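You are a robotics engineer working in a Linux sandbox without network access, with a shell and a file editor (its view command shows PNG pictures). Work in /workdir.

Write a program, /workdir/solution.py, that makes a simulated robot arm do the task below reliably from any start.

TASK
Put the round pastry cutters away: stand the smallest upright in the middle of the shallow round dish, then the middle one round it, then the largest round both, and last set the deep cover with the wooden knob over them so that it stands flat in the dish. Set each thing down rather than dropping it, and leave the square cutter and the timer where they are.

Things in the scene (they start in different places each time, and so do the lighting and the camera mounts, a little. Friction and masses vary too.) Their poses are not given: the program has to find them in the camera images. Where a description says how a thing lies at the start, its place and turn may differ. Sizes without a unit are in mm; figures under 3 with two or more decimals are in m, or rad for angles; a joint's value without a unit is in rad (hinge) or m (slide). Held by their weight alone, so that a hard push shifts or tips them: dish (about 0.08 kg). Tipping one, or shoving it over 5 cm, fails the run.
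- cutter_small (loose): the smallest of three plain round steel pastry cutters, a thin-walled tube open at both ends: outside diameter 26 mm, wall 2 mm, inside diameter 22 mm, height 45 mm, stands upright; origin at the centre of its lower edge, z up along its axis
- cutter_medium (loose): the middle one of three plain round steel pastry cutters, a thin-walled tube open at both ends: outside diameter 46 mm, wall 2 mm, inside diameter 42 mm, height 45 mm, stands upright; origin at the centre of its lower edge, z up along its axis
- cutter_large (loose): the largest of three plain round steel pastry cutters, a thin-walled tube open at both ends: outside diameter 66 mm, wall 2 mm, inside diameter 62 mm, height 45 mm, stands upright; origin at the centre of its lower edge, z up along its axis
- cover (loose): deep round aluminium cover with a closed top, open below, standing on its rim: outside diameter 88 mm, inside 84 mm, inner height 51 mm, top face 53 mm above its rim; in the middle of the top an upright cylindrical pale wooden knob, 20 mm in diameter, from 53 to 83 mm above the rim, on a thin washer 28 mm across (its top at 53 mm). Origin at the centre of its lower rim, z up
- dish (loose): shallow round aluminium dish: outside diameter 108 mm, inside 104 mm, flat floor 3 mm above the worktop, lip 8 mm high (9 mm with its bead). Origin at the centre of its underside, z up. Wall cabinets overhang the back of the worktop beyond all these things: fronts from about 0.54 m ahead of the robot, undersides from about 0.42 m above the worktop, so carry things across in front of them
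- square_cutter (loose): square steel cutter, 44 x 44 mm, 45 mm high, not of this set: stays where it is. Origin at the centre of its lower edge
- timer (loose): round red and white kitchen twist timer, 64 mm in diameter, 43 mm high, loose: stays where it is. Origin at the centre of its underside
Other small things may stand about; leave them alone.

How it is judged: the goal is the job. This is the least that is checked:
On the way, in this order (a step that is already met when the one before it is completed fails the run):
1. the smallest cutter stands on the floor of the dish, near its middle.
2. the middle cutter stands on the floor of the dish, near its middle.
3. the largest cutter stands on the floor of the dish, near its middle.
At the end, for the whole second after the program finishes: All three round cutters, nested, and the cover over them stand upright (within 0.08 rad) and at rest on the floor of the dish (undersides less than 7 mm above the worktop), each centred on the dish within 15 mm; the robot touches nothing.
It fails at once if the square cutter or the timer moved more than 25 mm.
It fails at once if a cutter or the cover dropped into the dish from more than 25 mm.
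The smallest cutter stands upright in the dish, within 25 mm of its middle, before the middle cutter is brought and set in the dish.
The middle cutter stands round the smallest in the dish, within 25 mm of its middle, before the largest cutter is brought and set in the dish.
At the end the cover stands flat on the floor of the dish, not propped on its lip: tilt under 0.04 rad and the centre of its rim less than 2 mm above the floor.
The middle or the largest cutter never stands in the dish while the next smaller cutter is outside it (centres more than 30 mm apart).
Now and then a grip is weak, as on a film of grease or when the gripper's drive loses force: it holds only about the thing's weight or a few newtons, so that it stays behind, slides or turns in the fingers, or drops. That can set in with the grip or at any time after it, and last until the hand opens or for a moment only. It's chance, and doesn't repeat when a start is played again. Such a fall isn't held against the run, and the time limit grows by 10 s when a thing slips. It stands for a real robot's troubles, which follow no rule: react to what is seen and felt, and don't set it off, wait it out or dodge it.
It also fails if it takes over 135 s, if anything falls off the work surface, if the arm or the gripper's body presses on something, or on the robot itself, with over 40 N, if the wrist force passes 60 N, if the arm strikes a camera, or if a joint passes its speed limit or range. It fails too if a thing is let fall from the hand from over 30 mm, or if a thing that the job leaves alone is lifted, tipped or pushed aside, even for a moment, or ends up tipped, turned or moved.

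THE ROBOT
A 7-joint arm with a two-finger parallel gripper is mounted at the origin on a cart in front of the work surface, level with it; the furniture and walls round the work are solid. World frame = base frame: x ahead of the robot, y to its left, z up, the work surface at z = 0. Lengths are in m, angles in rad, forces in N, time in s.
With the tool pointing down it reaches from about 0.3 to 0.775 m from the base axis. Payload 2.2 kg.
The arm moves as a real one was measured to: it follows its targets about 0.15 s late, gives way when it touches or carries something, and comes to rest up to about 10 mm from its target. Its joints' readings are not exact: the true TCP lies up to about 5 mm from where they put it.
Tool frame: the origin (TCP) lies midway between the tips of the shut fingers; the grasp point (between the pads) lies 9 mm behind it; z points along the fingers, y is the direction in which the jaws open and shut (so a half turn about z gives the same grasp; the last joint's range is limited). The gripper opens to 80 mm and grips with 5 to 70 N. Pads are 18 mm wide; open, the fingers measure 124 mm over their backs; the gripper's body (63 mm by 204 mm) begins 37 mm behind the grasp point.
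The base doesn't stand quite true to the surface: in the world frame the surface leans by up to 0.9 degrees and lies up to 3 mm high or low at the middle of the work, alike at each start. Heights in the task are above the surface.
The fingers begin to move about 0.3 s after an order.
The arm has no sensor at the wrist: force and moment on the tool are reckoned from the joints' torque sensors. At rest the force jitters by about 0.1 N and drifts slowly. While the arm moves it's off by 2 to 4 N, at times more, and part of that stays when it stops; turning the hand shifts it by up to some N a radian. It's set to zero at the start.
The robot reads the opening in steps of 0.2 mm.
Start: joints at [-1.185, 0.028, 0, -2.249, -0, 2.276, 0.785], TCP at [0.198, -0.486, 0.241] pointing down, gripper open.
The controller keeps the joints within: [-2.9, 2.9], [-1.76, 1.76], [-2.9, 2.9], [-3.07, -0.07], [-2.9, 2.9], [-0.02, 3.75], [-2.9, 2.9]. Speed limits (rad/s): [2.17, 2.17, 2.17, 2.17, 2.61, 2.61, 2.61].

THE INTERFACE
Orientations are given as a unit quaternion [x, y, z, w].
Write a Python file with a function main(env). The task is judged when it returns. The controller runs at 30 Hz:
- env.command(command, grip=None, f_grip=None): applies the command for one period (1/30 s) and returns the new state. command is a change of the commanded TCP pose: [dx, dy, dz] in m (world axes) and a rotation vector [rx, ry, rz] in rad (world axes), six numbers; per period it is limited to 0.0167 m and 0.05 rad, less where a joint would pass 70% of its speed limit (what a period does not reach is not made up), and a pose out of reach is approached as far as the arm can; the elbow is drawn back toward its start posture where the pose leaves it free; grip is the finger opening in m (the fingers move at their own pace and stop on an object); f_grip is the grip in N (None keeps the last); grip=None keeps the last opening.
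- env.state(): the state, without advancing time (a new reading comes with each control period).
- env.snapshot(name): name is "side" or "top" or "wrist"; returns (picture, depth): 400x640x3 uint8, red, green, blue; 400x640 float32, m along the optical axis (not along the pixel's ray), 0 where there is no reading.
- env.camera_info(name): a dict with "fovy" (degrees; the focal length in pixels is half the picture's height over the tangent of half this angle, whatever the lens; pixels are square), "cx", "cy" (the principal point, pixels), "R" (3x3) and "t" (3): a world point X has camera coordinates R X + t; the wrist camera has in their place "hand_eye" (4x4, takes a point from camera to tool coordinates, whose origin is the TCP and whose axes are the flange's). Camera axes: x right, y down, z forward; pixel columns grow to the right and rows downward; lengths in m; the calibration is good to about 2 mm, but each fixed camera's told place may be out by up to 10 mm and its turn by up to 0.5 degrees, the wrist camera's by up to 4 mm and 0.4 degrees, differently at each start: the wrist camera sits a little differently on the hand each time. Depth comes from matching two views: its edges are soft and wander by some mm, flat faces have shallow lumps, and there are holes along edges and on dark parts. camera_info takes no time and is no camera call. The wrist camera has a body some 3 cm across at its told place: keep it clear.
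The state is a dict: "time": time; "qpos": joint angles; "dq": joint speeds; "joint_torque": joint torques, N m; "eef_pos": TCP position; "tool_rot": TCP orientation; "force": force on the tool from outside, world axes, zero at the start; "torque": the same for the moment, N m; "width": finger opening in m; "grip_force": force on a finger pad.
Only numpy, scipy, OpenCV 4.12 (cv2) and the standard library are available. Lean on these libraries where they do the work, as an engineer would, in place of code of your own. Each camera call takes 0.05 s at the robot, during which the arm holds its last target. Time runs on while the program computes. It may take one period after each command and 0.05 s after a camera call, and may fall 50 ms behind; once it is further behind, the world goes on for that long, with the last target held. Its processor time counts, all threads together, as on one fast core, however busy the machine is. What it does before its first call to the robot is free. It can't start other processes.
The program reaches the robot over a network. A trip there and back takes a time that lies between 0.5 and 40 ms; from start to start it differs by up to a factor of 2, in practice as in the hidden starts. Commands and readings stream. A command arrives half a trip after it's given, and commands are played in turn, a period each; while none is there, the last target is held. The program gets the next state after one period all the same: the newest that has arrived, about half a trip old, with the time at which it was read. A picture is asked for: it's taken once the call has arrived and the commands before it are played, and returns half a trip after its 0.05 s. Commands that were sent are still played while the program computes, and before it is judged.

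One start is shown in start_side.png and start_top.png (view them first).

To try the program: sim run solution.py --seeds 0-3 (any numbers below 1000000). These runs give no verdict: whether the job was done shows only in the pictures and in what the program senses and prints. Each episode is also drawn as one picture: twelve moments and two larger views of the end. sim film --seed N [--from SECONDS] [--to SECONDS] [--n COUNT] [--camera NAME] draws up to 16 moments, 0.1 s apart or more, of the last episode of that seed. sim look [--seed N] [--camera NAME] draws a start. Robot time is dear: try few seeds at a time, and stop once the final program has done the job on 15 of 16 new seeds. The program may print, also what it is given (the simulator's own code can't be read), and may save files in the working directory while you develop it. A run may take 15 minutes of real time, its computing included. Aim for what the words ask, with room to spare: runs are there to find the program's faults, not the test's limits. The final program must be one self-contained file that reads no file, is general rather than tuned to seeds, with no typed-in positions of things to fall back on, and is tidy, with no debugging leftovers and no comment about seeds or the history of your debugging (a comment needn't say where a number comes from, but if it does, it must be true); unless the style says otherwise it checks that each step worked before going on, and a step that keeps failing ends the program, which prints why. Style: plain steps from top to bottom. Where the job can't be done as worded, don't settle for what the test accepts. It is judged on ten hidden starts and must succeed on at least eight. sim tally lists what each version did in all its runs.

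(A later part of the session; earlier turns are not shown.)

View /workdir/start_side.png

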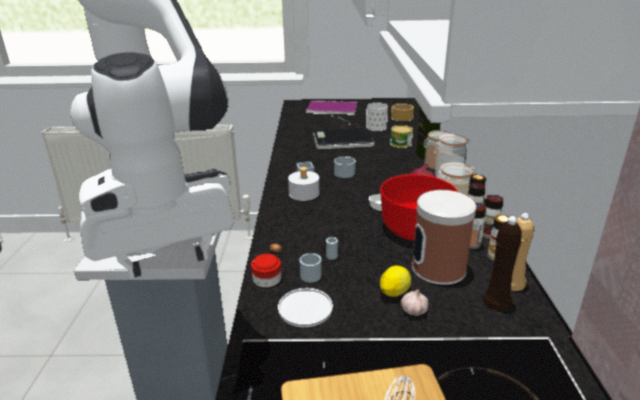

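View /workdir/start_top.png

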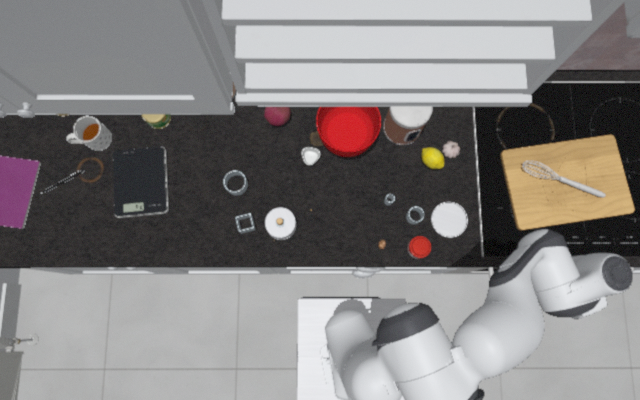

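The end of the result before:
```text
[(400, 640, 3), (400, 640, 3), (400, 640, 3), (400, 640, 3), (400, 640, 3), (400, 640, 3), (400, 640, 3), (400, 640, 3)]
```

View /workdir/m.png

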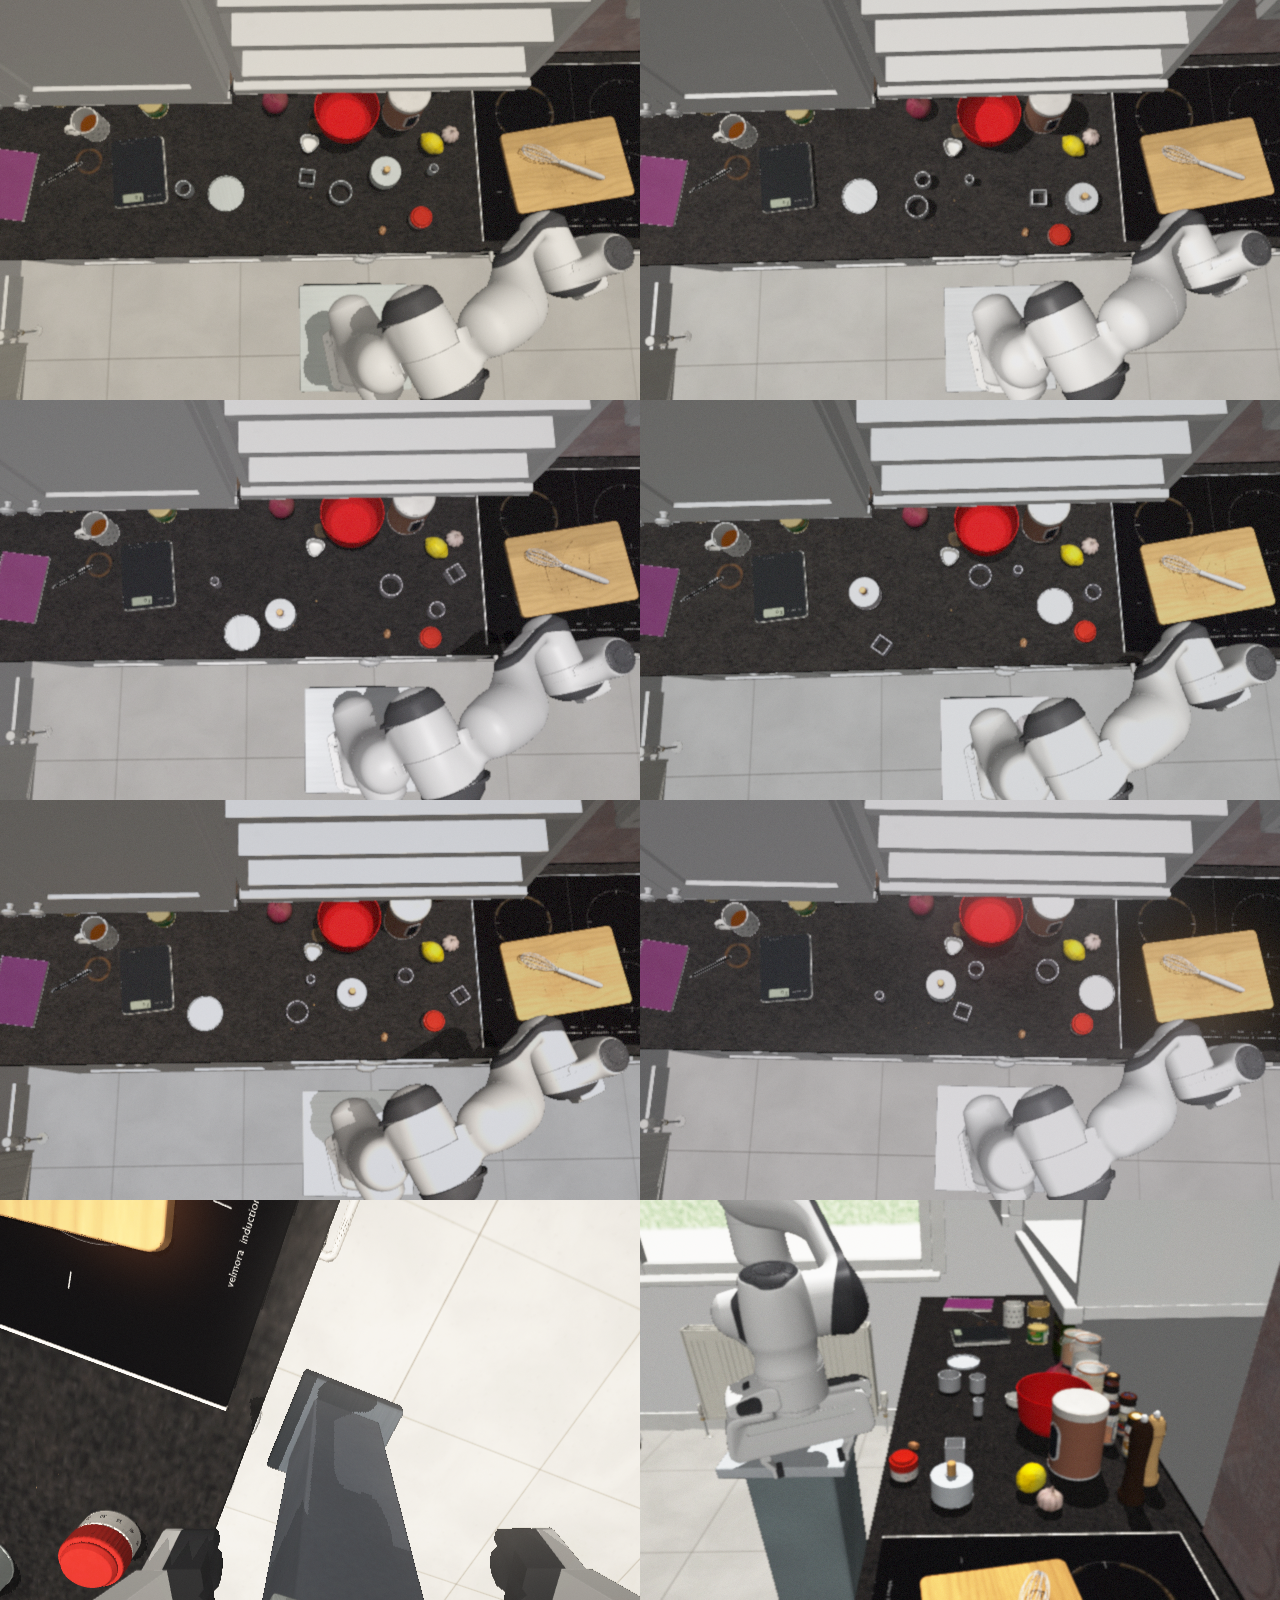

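```bash
cd /workdir; mkdir -p data; cat > probe0.py <<'E'
import numpy as np, pickle, time
from scipy.spatial.transform import Rotation as Rot
def main(env):
    np.set_printoptions(precision=4,suppress=True)
    s=env.state(); print(s)
    d={}
    for n in ('top','side','wrist'):
        d[n]=(env.snapshot(n),env.camera_info(n)); print(n,d[n][1])
    d['s']=s
    print(Rot.from_quat(s['tool_rot']).as_matrix())
    pickle.dump(d,open('data/p0.pkl','wb'))
E
sim run probe0.py --seeds 1
```

```text
seed 1: ran (1.53 s)
  peaks (forces smoothed over 0.04 s; joint_speed as a share of its limit): {'wrist_N': 0.07, 'joint_speed': 0.0}
  printed:
    {'time': 0.0, 'qpos': array([-1.1851,  0.0269,  0.0001, -2.2505,  0.    ,  2.2761,  0.7854]), 'dq': array([-0.0017,  0.    ,  0.0023,  0.0018,  0.0012,  0.0021,  0.0011]), 'joint_torque': array([  0.1688, -29.2443,   0.2295,  21.2245,   0.494 ,   2.3759,
             0.0593]), 'eef_pos': array([ 0.1973, -0.4858,  0.2408]), 'tool_rot': array([ 0.8295, -0.5584, -0.0005, -0.0003]), 'force': array([0., 0., 0.]), 'torque': array([ 0.0028, -0.0064,  0.0019]), 'grip_force': 0.0, 'width': 0.0804}
    top {'fovy': 42.65427981758713, 'cx': 323.1746939336032, 'cy': 204.03711902855062, 'R': array([[-0.0189, -0.9998,  0.0066],
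           [-0.9861,  0.0175, -0.165 ],
           [ 0.1649, -0.0097, -0.9863]]), 't': array([0.1031, 0.3772, 1.4859])}
    side {'fovy': 44.73799723644757, 'cx': 315.9568517413263, 'cy': 193.23188819551734, 'R': array([[ 0.9998,  0.0121, -0.0155],
           [-0.0074, -0.5006, -0.8656],
           [-0.0182,  0.8656, -0.5005]]), 't': array([-0.3993,  0.0547,  1.2688])}
    wrist {'fovy': 54.02161348909473, 'cx': 321.4970650117128, 'cy': 199.3148578305354, 'hand_eye': array([[-0.0009, -0.9284, -0.3717,  0.0813],
           [ 1.    , -0.0016,  0.0014, -0.0117],
           [-0.0019, -0.3717,  0.9284, -0.0928],
           [ 0.    ,  0.    ,  0.    ,  1.    ]])}
    [[ 0.3763 -0.9265 -0.0005]
     [-0.9265 -0.3763  0.0012]
     [-0.0012 -0.     -1.    ]]
1 run
```

```bash
cd /workdir; cat > viz.py <<'E'
import numpy as np, cv2, pickle
from scipy.spatial.transform import Rotation as Rot
def cloud(depth,info,R=None,t=None):
    f=200/np.tan(np.radians(info['fovy'])/2)
    v,u=np.mgrid[:400,:640]
    P=np.stack([(u-info['cx'])/f*depth,(v-info['cy'])/f*depth,depth],-1)
    if R is None: return (P-info['t'])@info['R']
    return P@R.T+t
def col(z,lo,hi,ok):
    c=cv2.applyColorMap(np.clip((z-lo)/(hi-lo)*255,0,255).astype(np.uint8),cv2.COLORMAP_TURBO); c[~ok]=0; return c
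E
python3 -c "
from viz import *
d=pickle.load(open('data/p0.pkl','rb'))
(im,de),info=d['top']; W=cloud(de,info)
a=np.vstack([im[80:280,100:520,::-1],col(W[...,2],-0.02,0.1,de>0)[80:280,100:520]])
cv2.imwrite('m.png',cv2.resize(a,None,fx=3,fy=3,interpolation=cv2.INTER_NEAREST))
(im,de),info=d['wrist']
(im2,de2),info=d['side']; W=cloud(de2,info)
cv2.imwrite('m2.png',np.vstack([np.hstack([im[...,::-1],col(de,0.05,0.5,de>0)]),np.hstack([im2[...,::-1],col(W[...,2],-.02,.1,de2>0)])]))
print(de[de>0].min())
"
```

View /workdir/m.png

View /workdir/m2.png

```text
0.08564511
```

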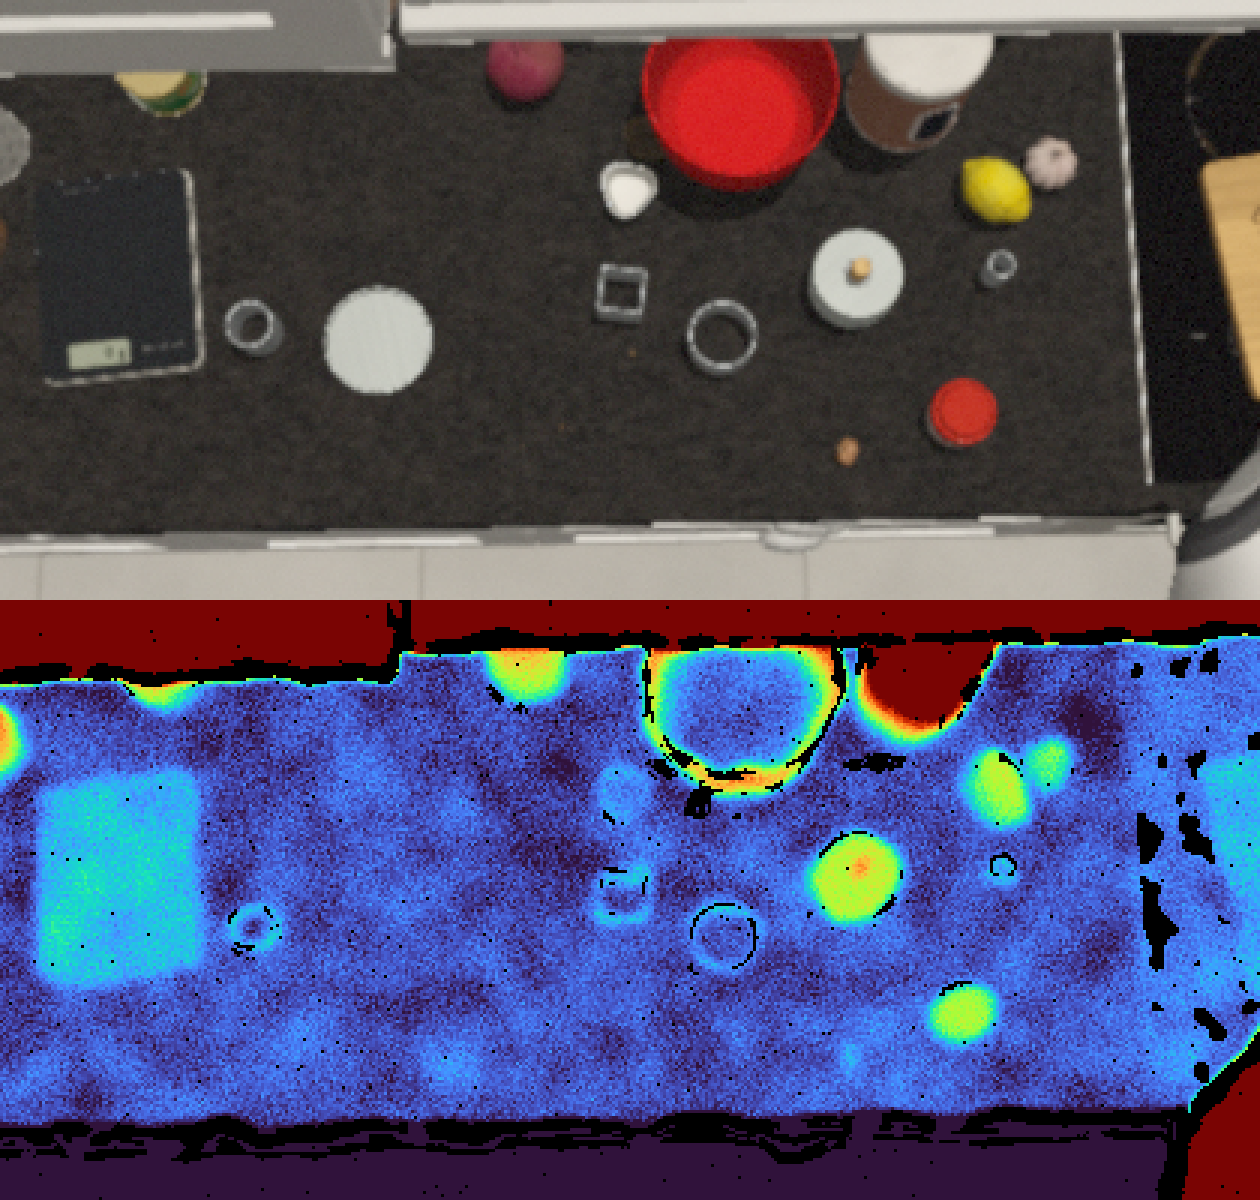

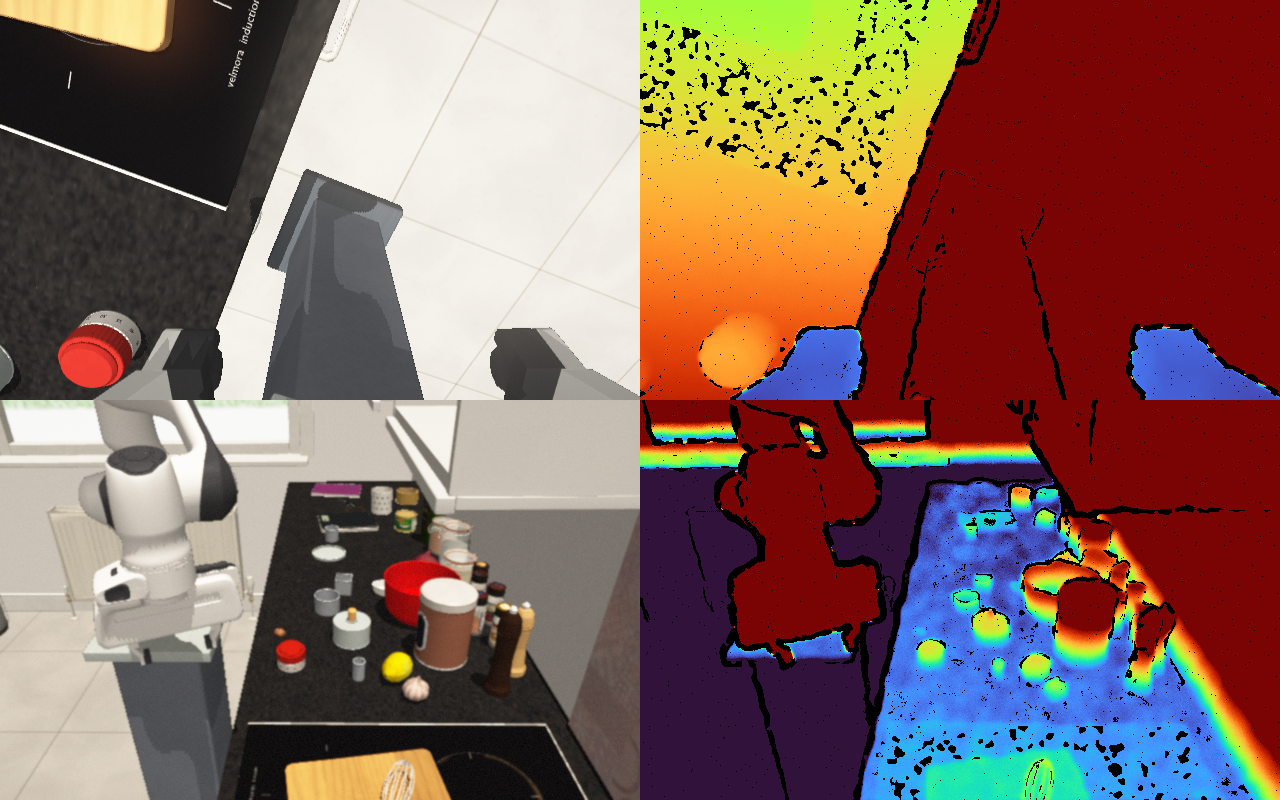

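```bash
cd /workdir; python3 -c "
from viz import *
d=pickle.load(open('data/p0.pkl','rb'))
(im,de),info=d['top']
f=200/np.tan(np.radians(info['fovy'])/2)
X,Y=np.meshgrid(np.arange(0.8,0.15,-.001),np.arange(0.7,-.6,-.001),indexing='ij')
P=np.stack([X,Y,0*X+.02],-1)@info['R'].T+info['t']
o=cv2.remap(im,(P[...,0]/P[...,2]*f+info['cx']).astype('f'),(P[...,1]/P[...,2]*f+info['cy']).astype('f'),cv2.INTER_CUBIC)[...,::-1].copy()
for x in np.arange(.2,.8,.1):
  r=int(round((.8-x)*1000)); cv2.line(o,(0,r),(1300,r),(0,120,0)); cv2.putText(o,'%.1f'%x,(0,r),0,.5,(0,255,255))
for y in np.arange(-.5,.7,.1):
  r=int(round((.7-y)*1000)); cv2.line(o,(r,0),(r,650),(0,120,0)); cv2.putText(o,'%.1f'%y,(r,15),0,.5,(0,255,255))
cv2.imwrite('m.png',o)
for n in ('top','side'): i=d[n][1]; print(-i['R'].T@i['t'])
W=cloud(de,info)
for (u,v) in [(100,50),(200,80),(240,95),(300,95),(300,85),(400,92),(500,88),(300,60),(233,85),(233,100)]: print(u,v,W[v,u])
"
cat > probe1.py <<'E'
import numpy as np, pickle, time
from scipy.spatial.transform import Rotation as Rot
def main(env):
    np.set_printoptions(precision=4,suppress=True)
    s=env.state()
    d={'shots':[],'log':[]}
    for n in ('top','side'):
        d[n]=(env.snapshot(n),env.camera_info(n))
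    d['wi']=env.camera_info('wrist')
    c={'p':s['eef_pos'].copy(),'R':Rot.from_quat(s['tool_rot'])}
    def step(p,R,**k):
        s=env.command(np.r_[p-c['p'],(R*c['R'].inv()).as_rotvec()],**k); c['p']=p;c['R']=R
        d['log'].append((p,R.as_quat(),s)); return s
    def move(p,yaw,T,hold=25):
        p=np.array(p);R=Rot.from_euler('z',yaw)*Rot.from_euler('x',np.pi)
        p0,R0=c['p'],c['R'];rv=(R*R0.inv()).as_rotvec();n=int(T*30)
        for i in range(1,n+1):
            a=i/n;a=a**3*(10-15*a+6*a*a)
            step(p0+a*(p-p0),Rot.from_rotvec(a*rv)*R0)
        for i in range(hold): s=step(p,R)
        print(p,s['eef_pos']-p,(Rot.from_quat(s['tool_rot'])*R.inv()).as_rotvec(),s['force'],s['qpos'])
        d['shots'].append((env.snapshot('wrist'),env.state()))
    move([0.36,-0.25,0.22],0,2.0)
    move([0.36,-0.05,0.22],0,1.3)
    move([0.36,0.15,0.22],0,1.3)
    move([0.36,0.35,0.22],0,1.3)
    move([0.40,0.43,0.11],0,1.3)
    move([0.38,0.32,0.11],0,1.3)
    move([0.39,0.09,0.11],0,1.5)
    move([0.37,0.0,0.11],0,1.3)
    move([0.37,0.0,0.11],1.0,1.5)
    move([0.37,0.0,0.11],-1.0,2.2)
    move([0.42,-0.13,0.13],0,1.5)
    move([0.42,-0.26,0.11],0,1.3)
    pickle.dump(d,open('data/p1.pkl','wb'))
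E
sim run probe1.py --seeds 1
```

View /workdir/m.png

```text
[0.12894265 0.11081558 1.52704754]
[ 0.42264333 -1.06601112  0.67620401]
100 50 [0.54755547 0.48578096 0.6895515 ]
200 80 [0.53411215 0.3356511  0.58612405]
240 95 [0.61821941 0.30370052 0.29393864]
300 95 [0.12894265 0.11081558 1.52704754]
300 85 [0.58443154 0.1471528  0.43323709]
400 92 [0.12894265 0.11081558 1.52704754]
500 88 [0.12894265 0.11081558 1.52704754]
300 60 [0.63350366 0.1457195  0.45620256]
233 85 [0.70088985 0.34439382 0.1608683 ]
233 100 [0.71217401 0.36848197 0.01708625]
seed 1: ran (30.22 s)
  peaks (forces smoothed over 0.04 s; joint_speed as a share of its limit): {'wrist_N': 1.23, 'joint_speed': 0.6}
  printed:
    [ 0.36 -0.25  0.22] [ 0.0005 -0.0012 -0.0025] [ 0.0106  0.0254 -0.0116] [ 1.3089  6.6366 -1.1202] [-0.7616 -0.1613  0.1556 -2.5334  0.027   2.3468  0.1695]
    [ 0.36 -0.05  0.22] [ 0.0012 -0.0001 -0.0017] [0.014  0.013  0.0062] [ 1.1983  6.3405 -0.267 ] [-0.3645 -0.4101  0.2365 -2.7673  0.1481  2.3469  0.5267]
    [0.36 0.15 0.22] [-0.0049 -0.0029  0.0011] [0.003  0.0141 0.0046] [3.6051 6.8675 0.3544] [ 0.0884 -0.3583  0.3144 -2.7078  0.1639  2.3469  1.0481]
    [0.36 0.35 0.22] [-0.0019 -0.0022 -0.0008] [0.0148 0.0041 0.0054] [1.6062 6.7766 0.6742] [ 0.4642 -0.0114  0.303  -2.3637  0.0239  2.36    1.5303]
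    [0.4  0.43 0.11] [-0.0027 -0.0054  0.0002] [-0.0102  0.0127  0.0079] [ 3.7989  5.7714 -1.0337] [ 0.6861  0.4142  0.1324 -2.0915 -0.0837  2.4846  1.6521]
    [0.38 0.32 0.11] [ 0.0009 -0.0011 -0.0038] [-0.0256  0.0124 -0.0078] [2.8585 6.8533 0.4496] [ 0.6525  0.2347  0.0444 -2.3923 -0.0426  2.6003  1.5258]
    [0.39 0.09 0.11] [ 0.0006 -0.0009 -0.0043] [-0.0169  0.0239 -0.0091] [ 1.4023  5.6904 -1.1974] [ 0.3596  0.0251 -0.133  -2.708  -0.0181  2.7057  1.0377]
    [0.37 0.   0.11] [ 0.0007  0.0006 -0.0044] [-0.      0.0277 -0.0177] [2.2503 7.9901 0.3143] [ 0.1637 -0.0446 -0.1663 -2.8017 -0.0181  2.7299  0.8174]
    [0.37 0.   0.11] [ 0.001   0.0004 -0.0042] [-0.0006  0.0261 -0.0158] [-0.9854  8.6648 -1.2538] [ 0.1484 -0.0446 -0.1513 -2.8018 -0.0181  2.7315 -0.1848]
    [0.37 0.   0.11] [ 0.0006 -0.0012 -0.0044] [-0.0048  0.027   0.0927] [2.4826 3.3767 0.5993] [-0.0045 -0.0446  0.0016 -2.8028 -0.0152  2.7315  1.7038]
    [ 0.42 -0.13  0.13] [-0.0012 -0.      0.0006] [-0.0147 -0.0147  0.0658] [ 3.4006  7.6163 -0.6127] [-0.1804  0.0278 -0.1185 -2.6181 -0.0126  2.6643  0.4319]
    [ 0.42 -0.26  0.11] [-0.001   0.0004  0.0005] [-0.0174 -0.01    0.0663] [ 3.8016  7.1201 -0.548 ] [-0.4265  0.2056 -0.1211 -2.4384  0.0335  2.6602  0.1446]
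seed 1 drawn, picture: /workdir/pics/film_2_1.png
1 run
```

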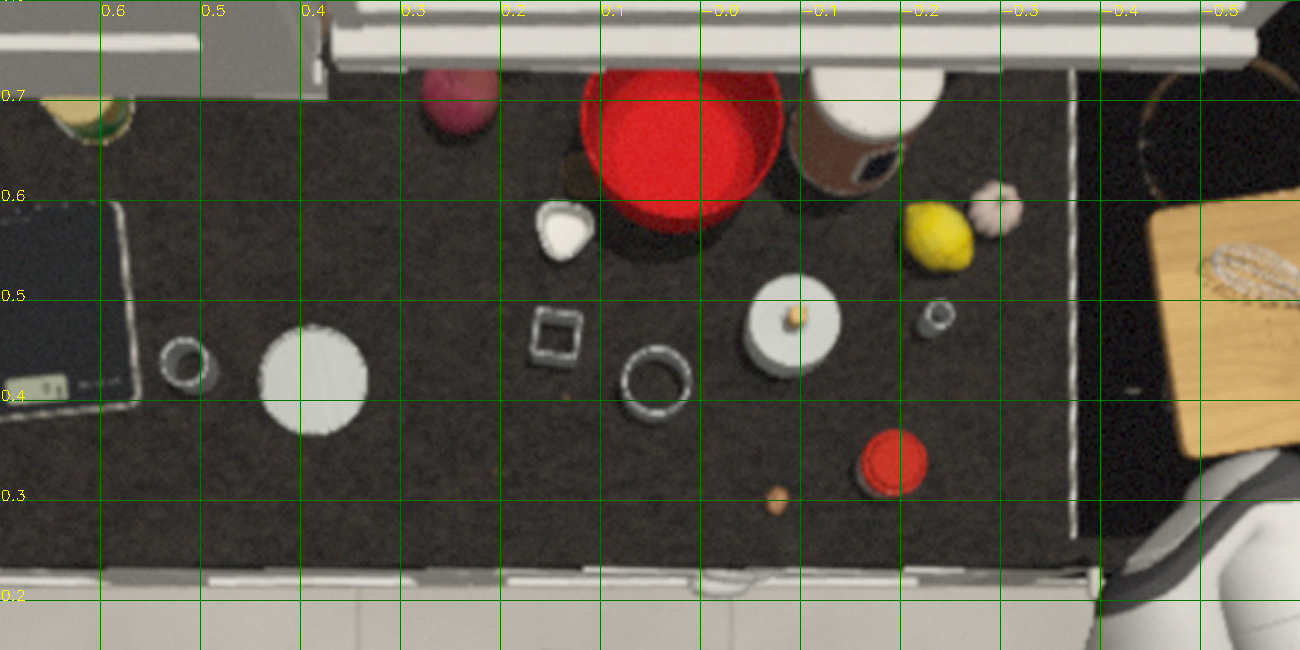

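```bash
cd /workdir; python3 -c "
from viz import *
d=pickle.load(open('data/p1.pkl','rb'))
H=d['wi']['hand_eye']
rows=[]
for (im,de),s in d['shots']:
  R=Rot.from_quat(s['tool_rot']).as_matrix()
  W=cloud(de,d['wi'],R@H[:3,:3],R@H[:3,3]+s['eef_pos'])
  rows.append(np.hstack([im[...,::-1],col(W[...,2],-.01,.07,de>0)]))
cv2.imwrite('m.png',np.vstack(rows[:4]));cv2.imwrite('m2.png',np.vstack(rows[4:8]));cv2.imwrite('m3.png',np.vstack(rows[8:]))
"
```

View /workdir/m.png

View /workdir/m2.png

View /workdir/m3.png

View /workdir/pics/film_2_1.png

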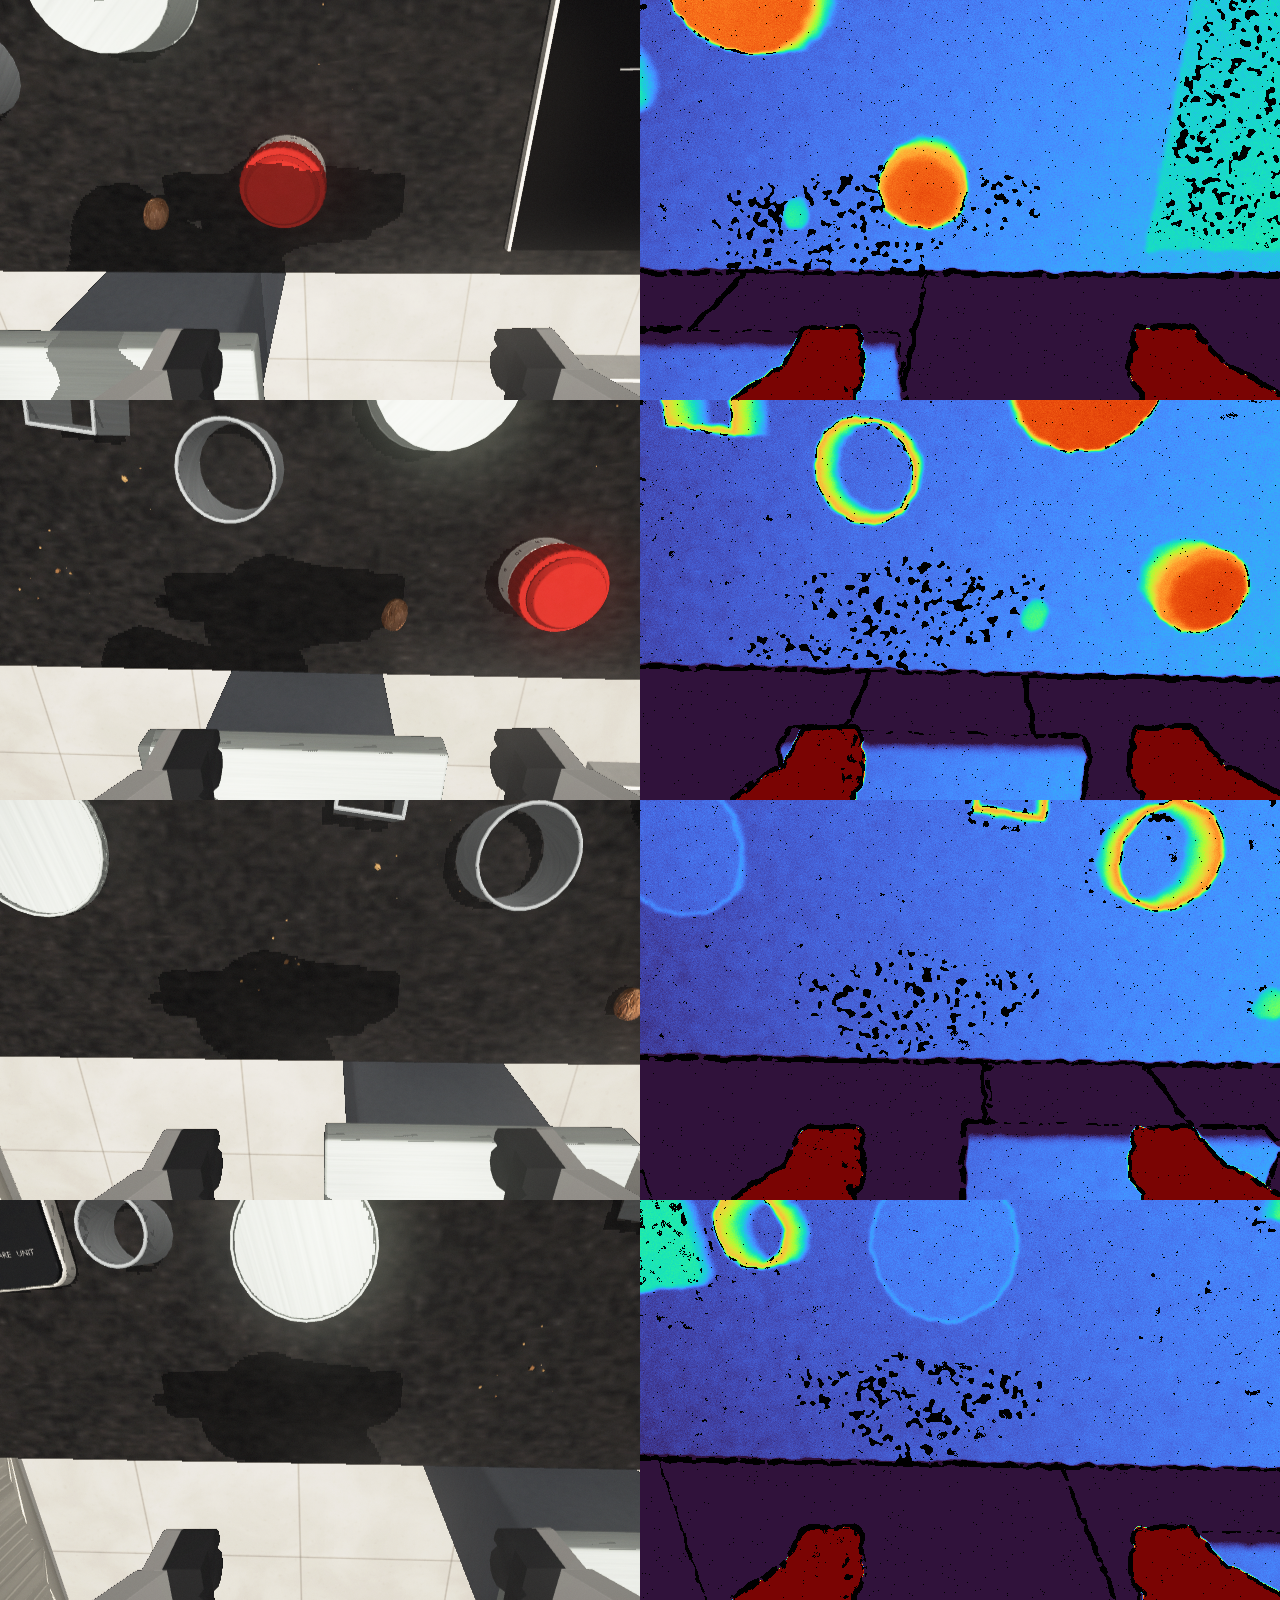

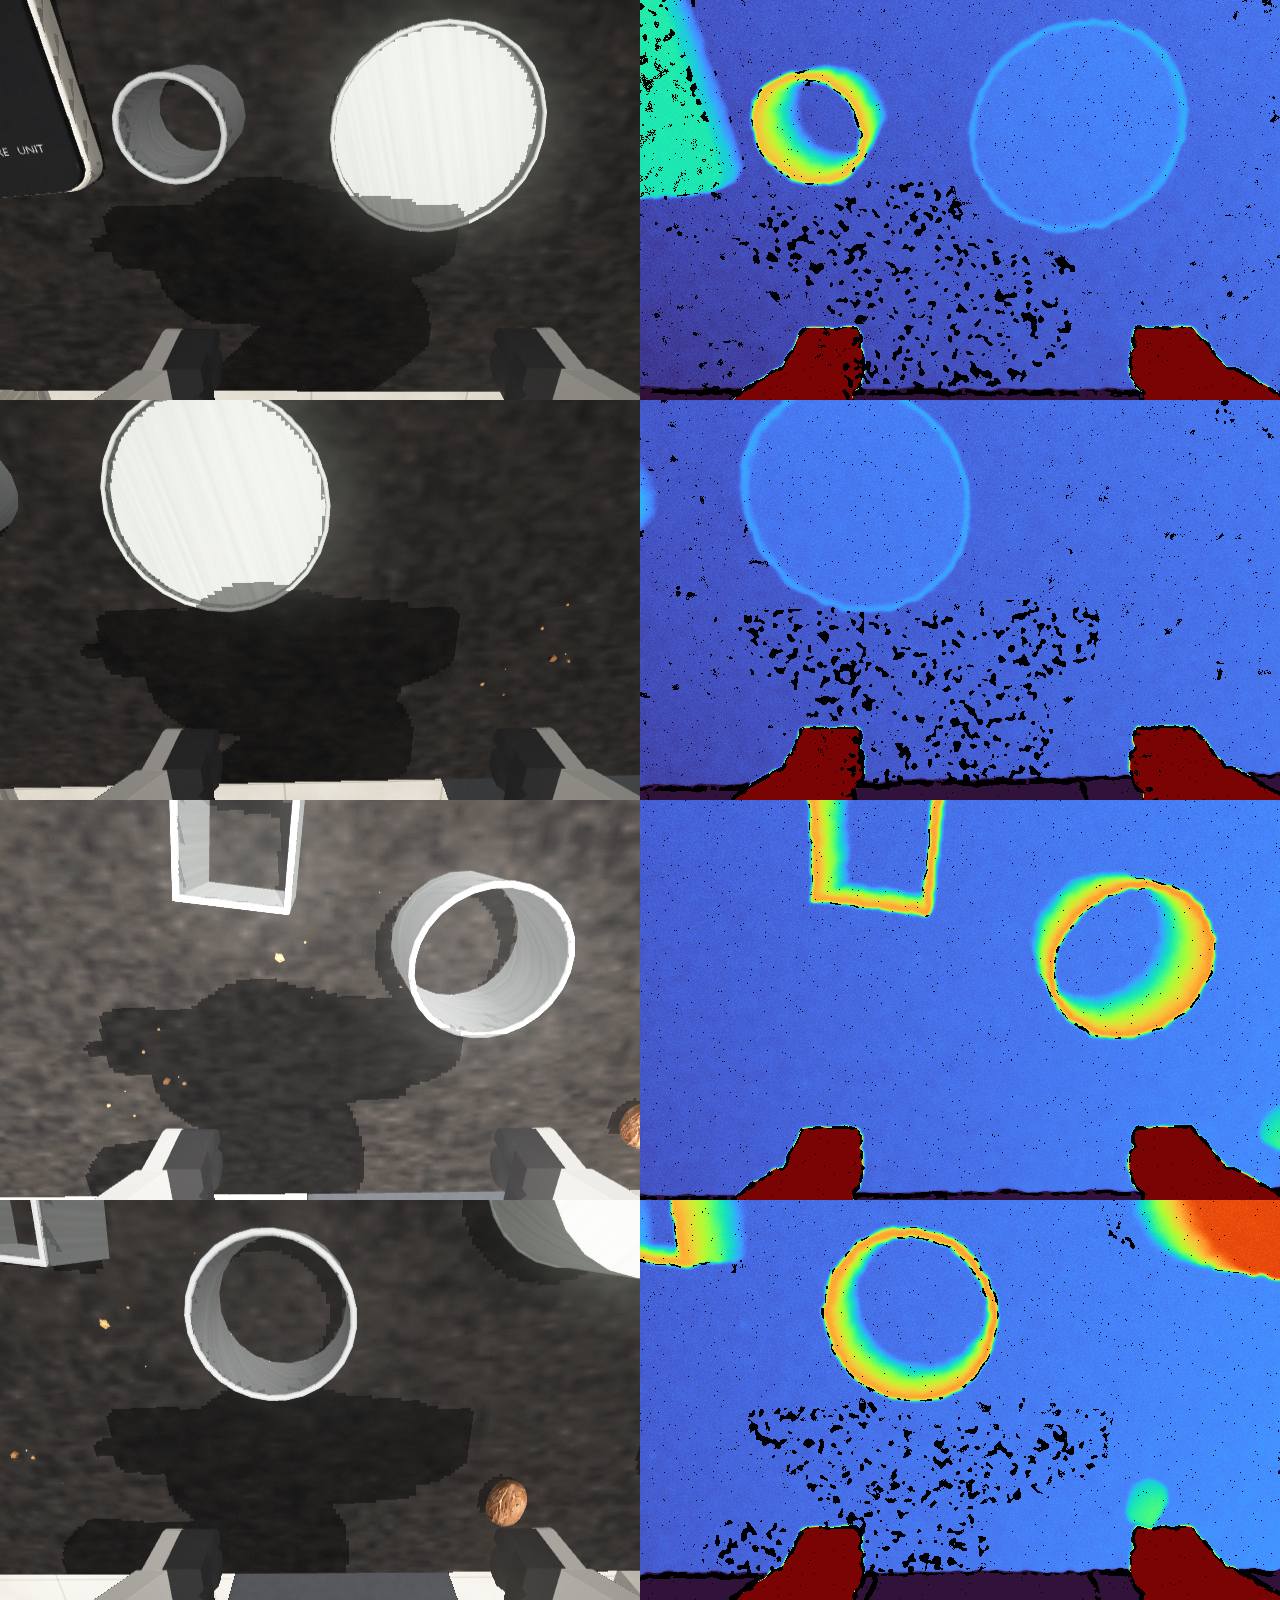

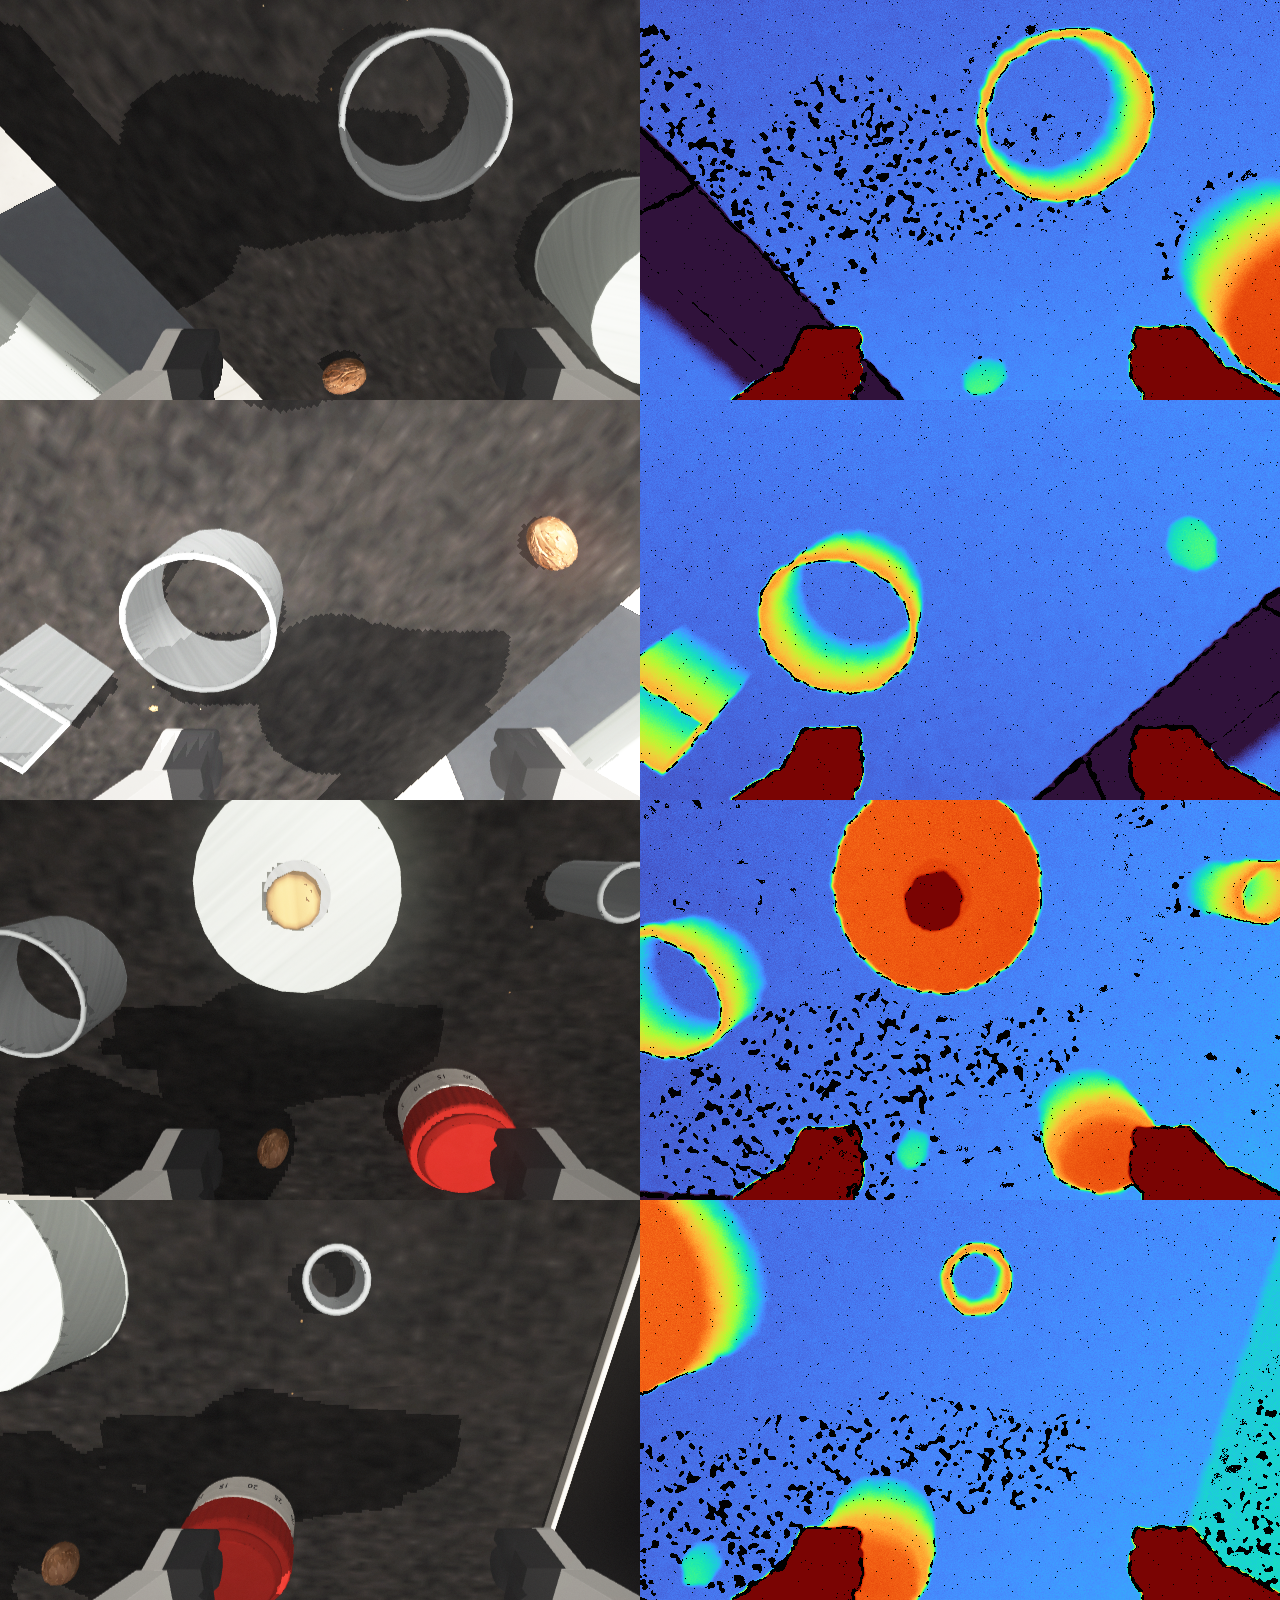

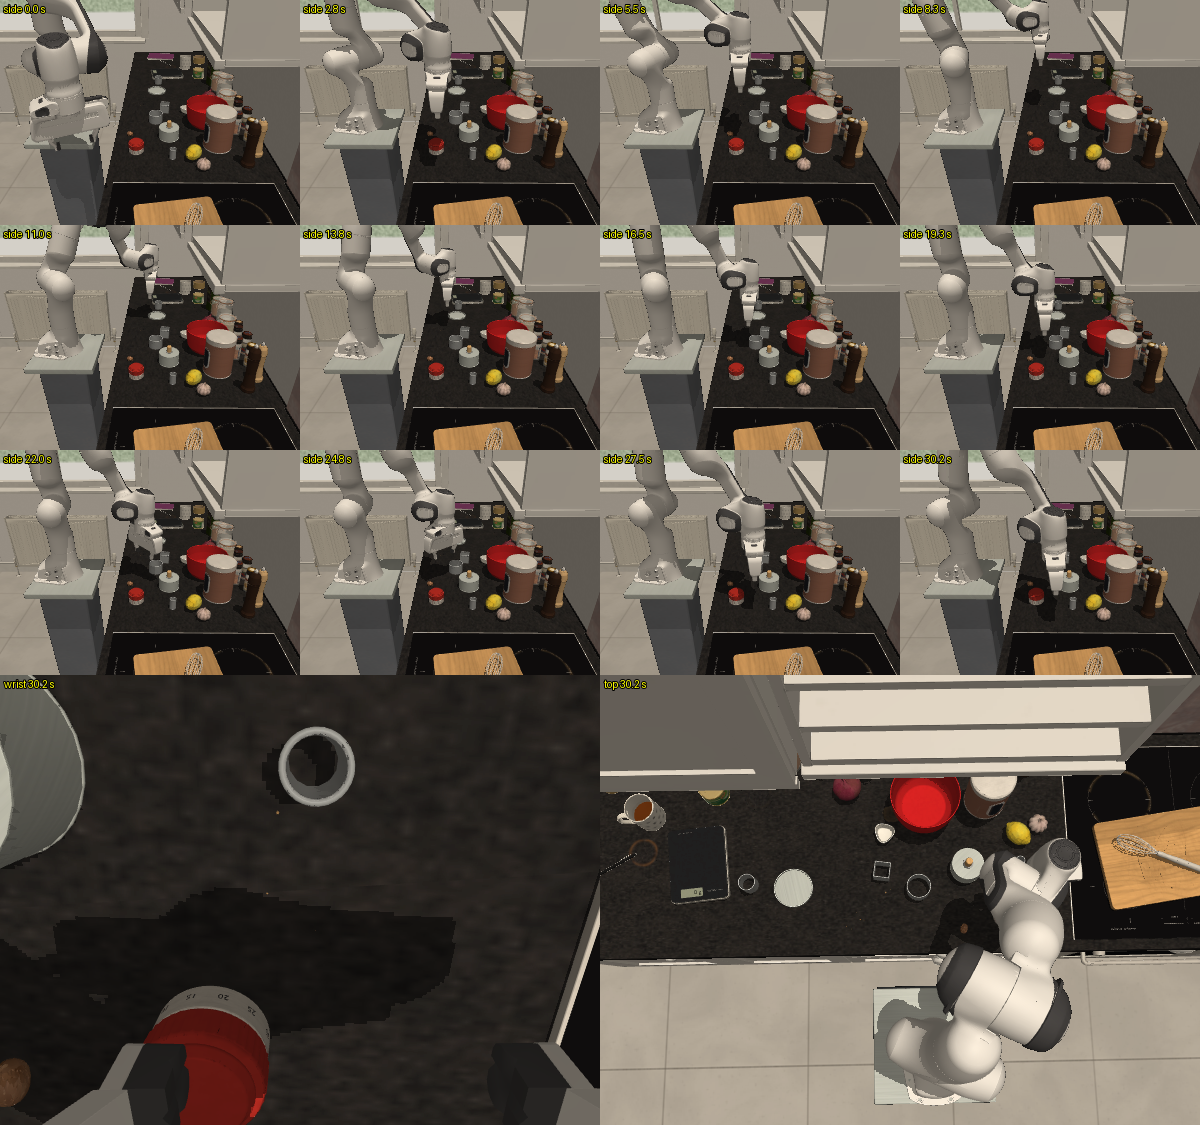

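```bash
cd /workdir; cat > an1.py <<'E'
from viz import *
from scipy.optimize import least_squares
np.set_printoptions(precision=4,suppress=True,linewidth=160)
d=pickle.load(open('data/p1.pkl','rb'))
H=d['wi']['hand_eye']
objs={'L':(0.415,0.043,.032),'M':(0.432,0.51,.022),'S':(0.478,-0.235,.012),'C':(0.472,-0.092,.044),'D':(0.42,0.387,.053)}
for (im,de),s in d['shots']:
  R=Rot.from_quat(s['tool_rot']).as_matrix()
  W=cloud(de,d['wi'],R@H[:3,:3],R@H[:3,3]+s['eef_pos'])
  P=W[de>0]; m=(abs(P[:,2])<.02)&(P[:,0]>.25)&(P[:,1]>-.35)
  A=np.c_[P[:,:2]-s['eef_pos'][:2],np.ones(len(P))]
  for th in (.006,.004,.002,.0015,.0015):
    c=np.linalg.lstsq(A[m],P[m,2],rcond=None)[0]; r=P[:,2]-A@c; m=abs(r)<th
  print(s['eef_pos'],'plane',c,'sd %.4f'%r[m].std())
  for k,(x,y,rad) in objs.items():
    dd=np.hypot(P[:,0]-x,P[:,1]-y)
    sel=(dd<rad+.02)&((r>.03)&(r<.06) if k!='D' else (r>.0055)&(r<.012))
    if sel.sum()<200: continue
    Q=P[sel]
    if k=='C':
      print('   C top',np.median(r[sel]),np.median(r[(dd<.02)&(r>.075)]) if ((dd<.02)&(r>.075)).any() else 0); continue
    f=least_squares(lambda p:np.hypot(Q[:,0]-p[0],Q[:,1]-p[1])-p[2],[x,y,rad],loss='soft_l1',f_scale=.001)
    print('  ',k,f.x,sel.sum(),'sd %.4f'%f.fun.std(),'top',np.percentile(r[sel],[90,98]))
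  T=cloud(de,d['wi'],H[:3,:3],H[:3,3])[de>0]; F=T[(T[:,2]<.015)]
  a,b=F[F[:,1]<0],F[F[:,1]>0]
  print('   fingers',np.percentile(a[:,1],99),np.percentile(b[:,1],1),np.percentile(F[:,0],[50,90,99]),np.percentile(F[:,2],[90,99]))
L=d['log']
for i in range(60+25+39+25,60+25+39*2+25*2,3): p,q,s=L[i]; print('%.2f'%s['time'],p,s['eef_pos']-p,s['force'])
E
python3 an1.py
```

```text
[ 0.3605 -0.2512  0.2176] plane [-0.0109 -0.0219  0.0037] sd 0.0007
   C top 0.05281266157489483 0
   fingers -0.04123219936527536 0.03807505793149206 [0.0062 0.0078 0.0087] [-0.0069  0.0045]
[ 0.3611 -0.0501  0.2184] plane [-0.0052 -0.0221  0.0025] sd 0.0007
   L [0.4219 0.0257 0.0315] 2233 sd 0.0015 top [0.0431 0.0441]
   C top 0.05280347010612581 0
   fingers -0.041282815732807614 0.03820102905945699 [0.0062 0.0078 0.0087] [-0.0069  0.0047]
[0.355  0.147  0.2211] plane [ 0.0025 -0.0199  0.0011] sd 0.0007
   L [0.4247 0.0287 0.0315] 3161 sd 0.0015 top [0.0435 0.0446]
   D [0.4325 0.3728 0.0525] 807 sd 0.0034 top [0.0082 0.0088]
   fingers -0.041178198678227855 0.038068755139622906 [0.0062 0.0078 0.0087] [-0.0068  0.0049]
[0.3581 0.3478 0.2192] plane [ 0.0096 -0.015  -0.0005] sd 0.0007
   M [0.4452 0.4953 0.0217] 2016 sd 0.0019 top [0.0433 0.0442]
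   D [0.4346 0.3755 0.0525] 952 sd 0.0014 top [0.0077 0.0083]
   fingers -0.04114442782590098 0.03817203002408436 [0.0062 0.0077 0.0086] [-0.0069  0.0049]
[0.3974 0.4245 0.1101] plane [ 0.0105 -0.0137 -0.0014] sd 0.0006
   M [0.4442 0.4969 0.0216] 4652 sd 0.0015 top [0.0445 0.0454]
   D [0.4337 0.3771 0.0525] 3668 sd 0.0010 top [0.0086 0.0092]
   fingers -0.0412971393410555 0.038151111583254814 [0.0063 0.0078 0.0086] [-0.0068  0.0064]
[0.3809 0.3189 0.1062] plane [ 0.0074 -0.0127 -0.0005] sd 0.0006
   D [0.4319 0.3771 0.0524] 3320 sd 0.0012 top [0.0086 0.0093]
   fingers -0.04136038625206426 0.03819652260011956 [0.0063 0.0078 0.0087] [-0.0069  0.0051]
[0.3906 0.0891 0.1057] plane [ 0.0011 -0.016   0.0011] sd 0.0006
   L [0.424  0.0316 0.0316] 7666 sd 0.0015 top [0.0445 0.0453]
   fingers -0.04117513995428648 0.03814762257236762 [0.0061 0.0078 0.0087] [-0.0066  0.0054]
[0.3707 0.0006 0.1056] plane [-0.0011 -0.0168  0.0019] sd 0.0006
   L [0.4228 0.0305 0.0314] 6458 sd 0.0013 top [0.0448 0.0456]
   C top 0.05248679667832765 0
   fingers -0.041196846692772356 0.03818751921723436 [0.0061 0.0078 0.0086] [-0.0066  0.0057]
[0.3711 0.0004 0.1058] plane [-0.0002 -0.018   0.0018] sd 0.0006
   L [0.4219 0.0292 0.0314] 6600 sd 0.0012 top [0.0448 0.0456]
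   C top 0.05149129589982954 0
   fingers -0.04125524947613293 0.03819074021396697 [0.0062 0.0077 0.0086] [-0.0066  0.0062]
[ 0.3706 -0.0012  0.1056] plane [-0.0006 -0.0146  0.0018] sd 0.0006
   L [0.4243 0.0309 0.0316] 7030 sd 0.0023 top [0.0444 0.0451]
   fingers -0.04114680064895866 0.038172102257637966 [0.0061 0.0078 0.0086] [-0.0067  0.0052]
[ 0.4188 -0.13    0.1306] plane [-0.0047 -0.0194  0.0025] sd 0.0006
   L [0.4216 0.0279 0.0317] 4112 sd 0.0017 top [0.0439 0.0449]
   S [ 0.4882 -0.2492  0.0118] 2460 sd 0.0014 top [0.0441 0.0452]
   C top 0.0529702644277875 0.08270521166529202
   fingers -0.04126337665903163 0.03809256836209837 [0.0062 0.0078 0.0087] [-0.0068  0.0052]
[ 0.4191 -0.2595  0.1104] plane [-0.0077 -0.0196  0.0034] sd 0.0006
   S [ 0.4872 -0.2505  0.0117] 1697 sd 0.0010 top [0.045  0.0456]
   C top 0.052382014538804006 0
   fingers -0.04124600258169378 0.03813647285137848 [0.0061 0.0078 0.0086] [-0.0066  0.0049]
5.31 [ 0.36 -0.05  0.22] [ 0.0011 -0.0001 -0.0016] [ 1.2451  6.6022 -0.2297]
5.41 [ 0.36   -0.0482  0.22  ] [ 0.001  -0.0018 -0.0015] [ 1.2285  6.4282 -0.1165]
5.51 [ 0.36   -0.0413  0.22  ] [ 0.001  -0.0083 -0.0015] [ 1.2378  6.1431 -0.0957]
5.61 [ 0.36   -0.0279  0.22  ] [ 0.0011 -0.019  -0.0017] [ 0.6629  5.9017 -0.0585]
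5.71 [ 0.36  -0.008  0.22 ] [ 0.0016 -0.0314 -0.0021] [ 0.7733  5.1743 -0.0375]
5.81 [0.36   0.0171 0.22  ] [ 0.0023 -0.0426 -0.0027] [1.3955 3.8102 0.0803]
5.91 [0.36   0.0452 0.22  ] [ 0.0029 -0.0496 -0.0033] [1.6531 6.4017 0.0862]
6.01 [0.36   0.0738 0.22  ] [ 0.0021 -0.0509 -0.0043] [ 0.6146  6.0466 -0.3061]
6.11 [0.36   0.1001 0.22  ] [ 0.0002 -0.0478 -0.0043] [ 2.1473  7.2965 -1.3159]
6.21 [0.36  0.122 0.22 ] [-0.0015 -0.0415 -0.0024] [ 0.4614  7.482  -0.3174]
6.31 [0.36   0.1376 0.22  ] [-0.0034 -0.0329  0.0004] [ 0.2331  7.9583 -0.7744]
6.41 [0.36   0.1466 0.22  ] [-0.0049 -0.023   0.0025] [0.2843 7.8235 0.4218]
6.51 [0.36   0.1498 0.22  ] [-0.0057 -0.0132  0.0029] [ 2.7524  7.1866 -0.1581]
6.61 [0.36 0.15 0.22] [-0.0056 -0.0064  0.0022] [ 3.3563  7.5706 -0.522 ]
6.71 [0.36 0.15 0.22] [-0.0052 -0.0038  0.001 ] [2.9542 7.7603 0.1635]
6.81 [0.36 0.15 0.22] [-0.0047 -0.0036  0.0004] [3.6581 7.3847 0.102 ]
6.91 [0.36 0.15 0.22] [-0.0045 -0.0038  0.0004] [ 3.5074  7.2948 -0.0383]
7.01 [0.36 0.15 0.22] [-0.0046 -0.0034  0.0006] [3.9937 7.2913 0.3238]
7.11 [0.36 0.15 0.22] [-0.0047 -0.0031  0.0009] [3.8503 7.2548 0.1737]
7.21 [0.36 0.15 0.22] [-0.0048 -0.0029  0.0011] [3.6399 6.9577 0.2158]
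7.31 [0.36 0.15 0.22] [-0.0049 -0.0029  0.0011] [3.6282 7.1033 0.3122]
7.41 [0.36 0.15 0.22] [-0.0049 -0.0029  0.0011] [3.6051 6.8675 0.3544]
```

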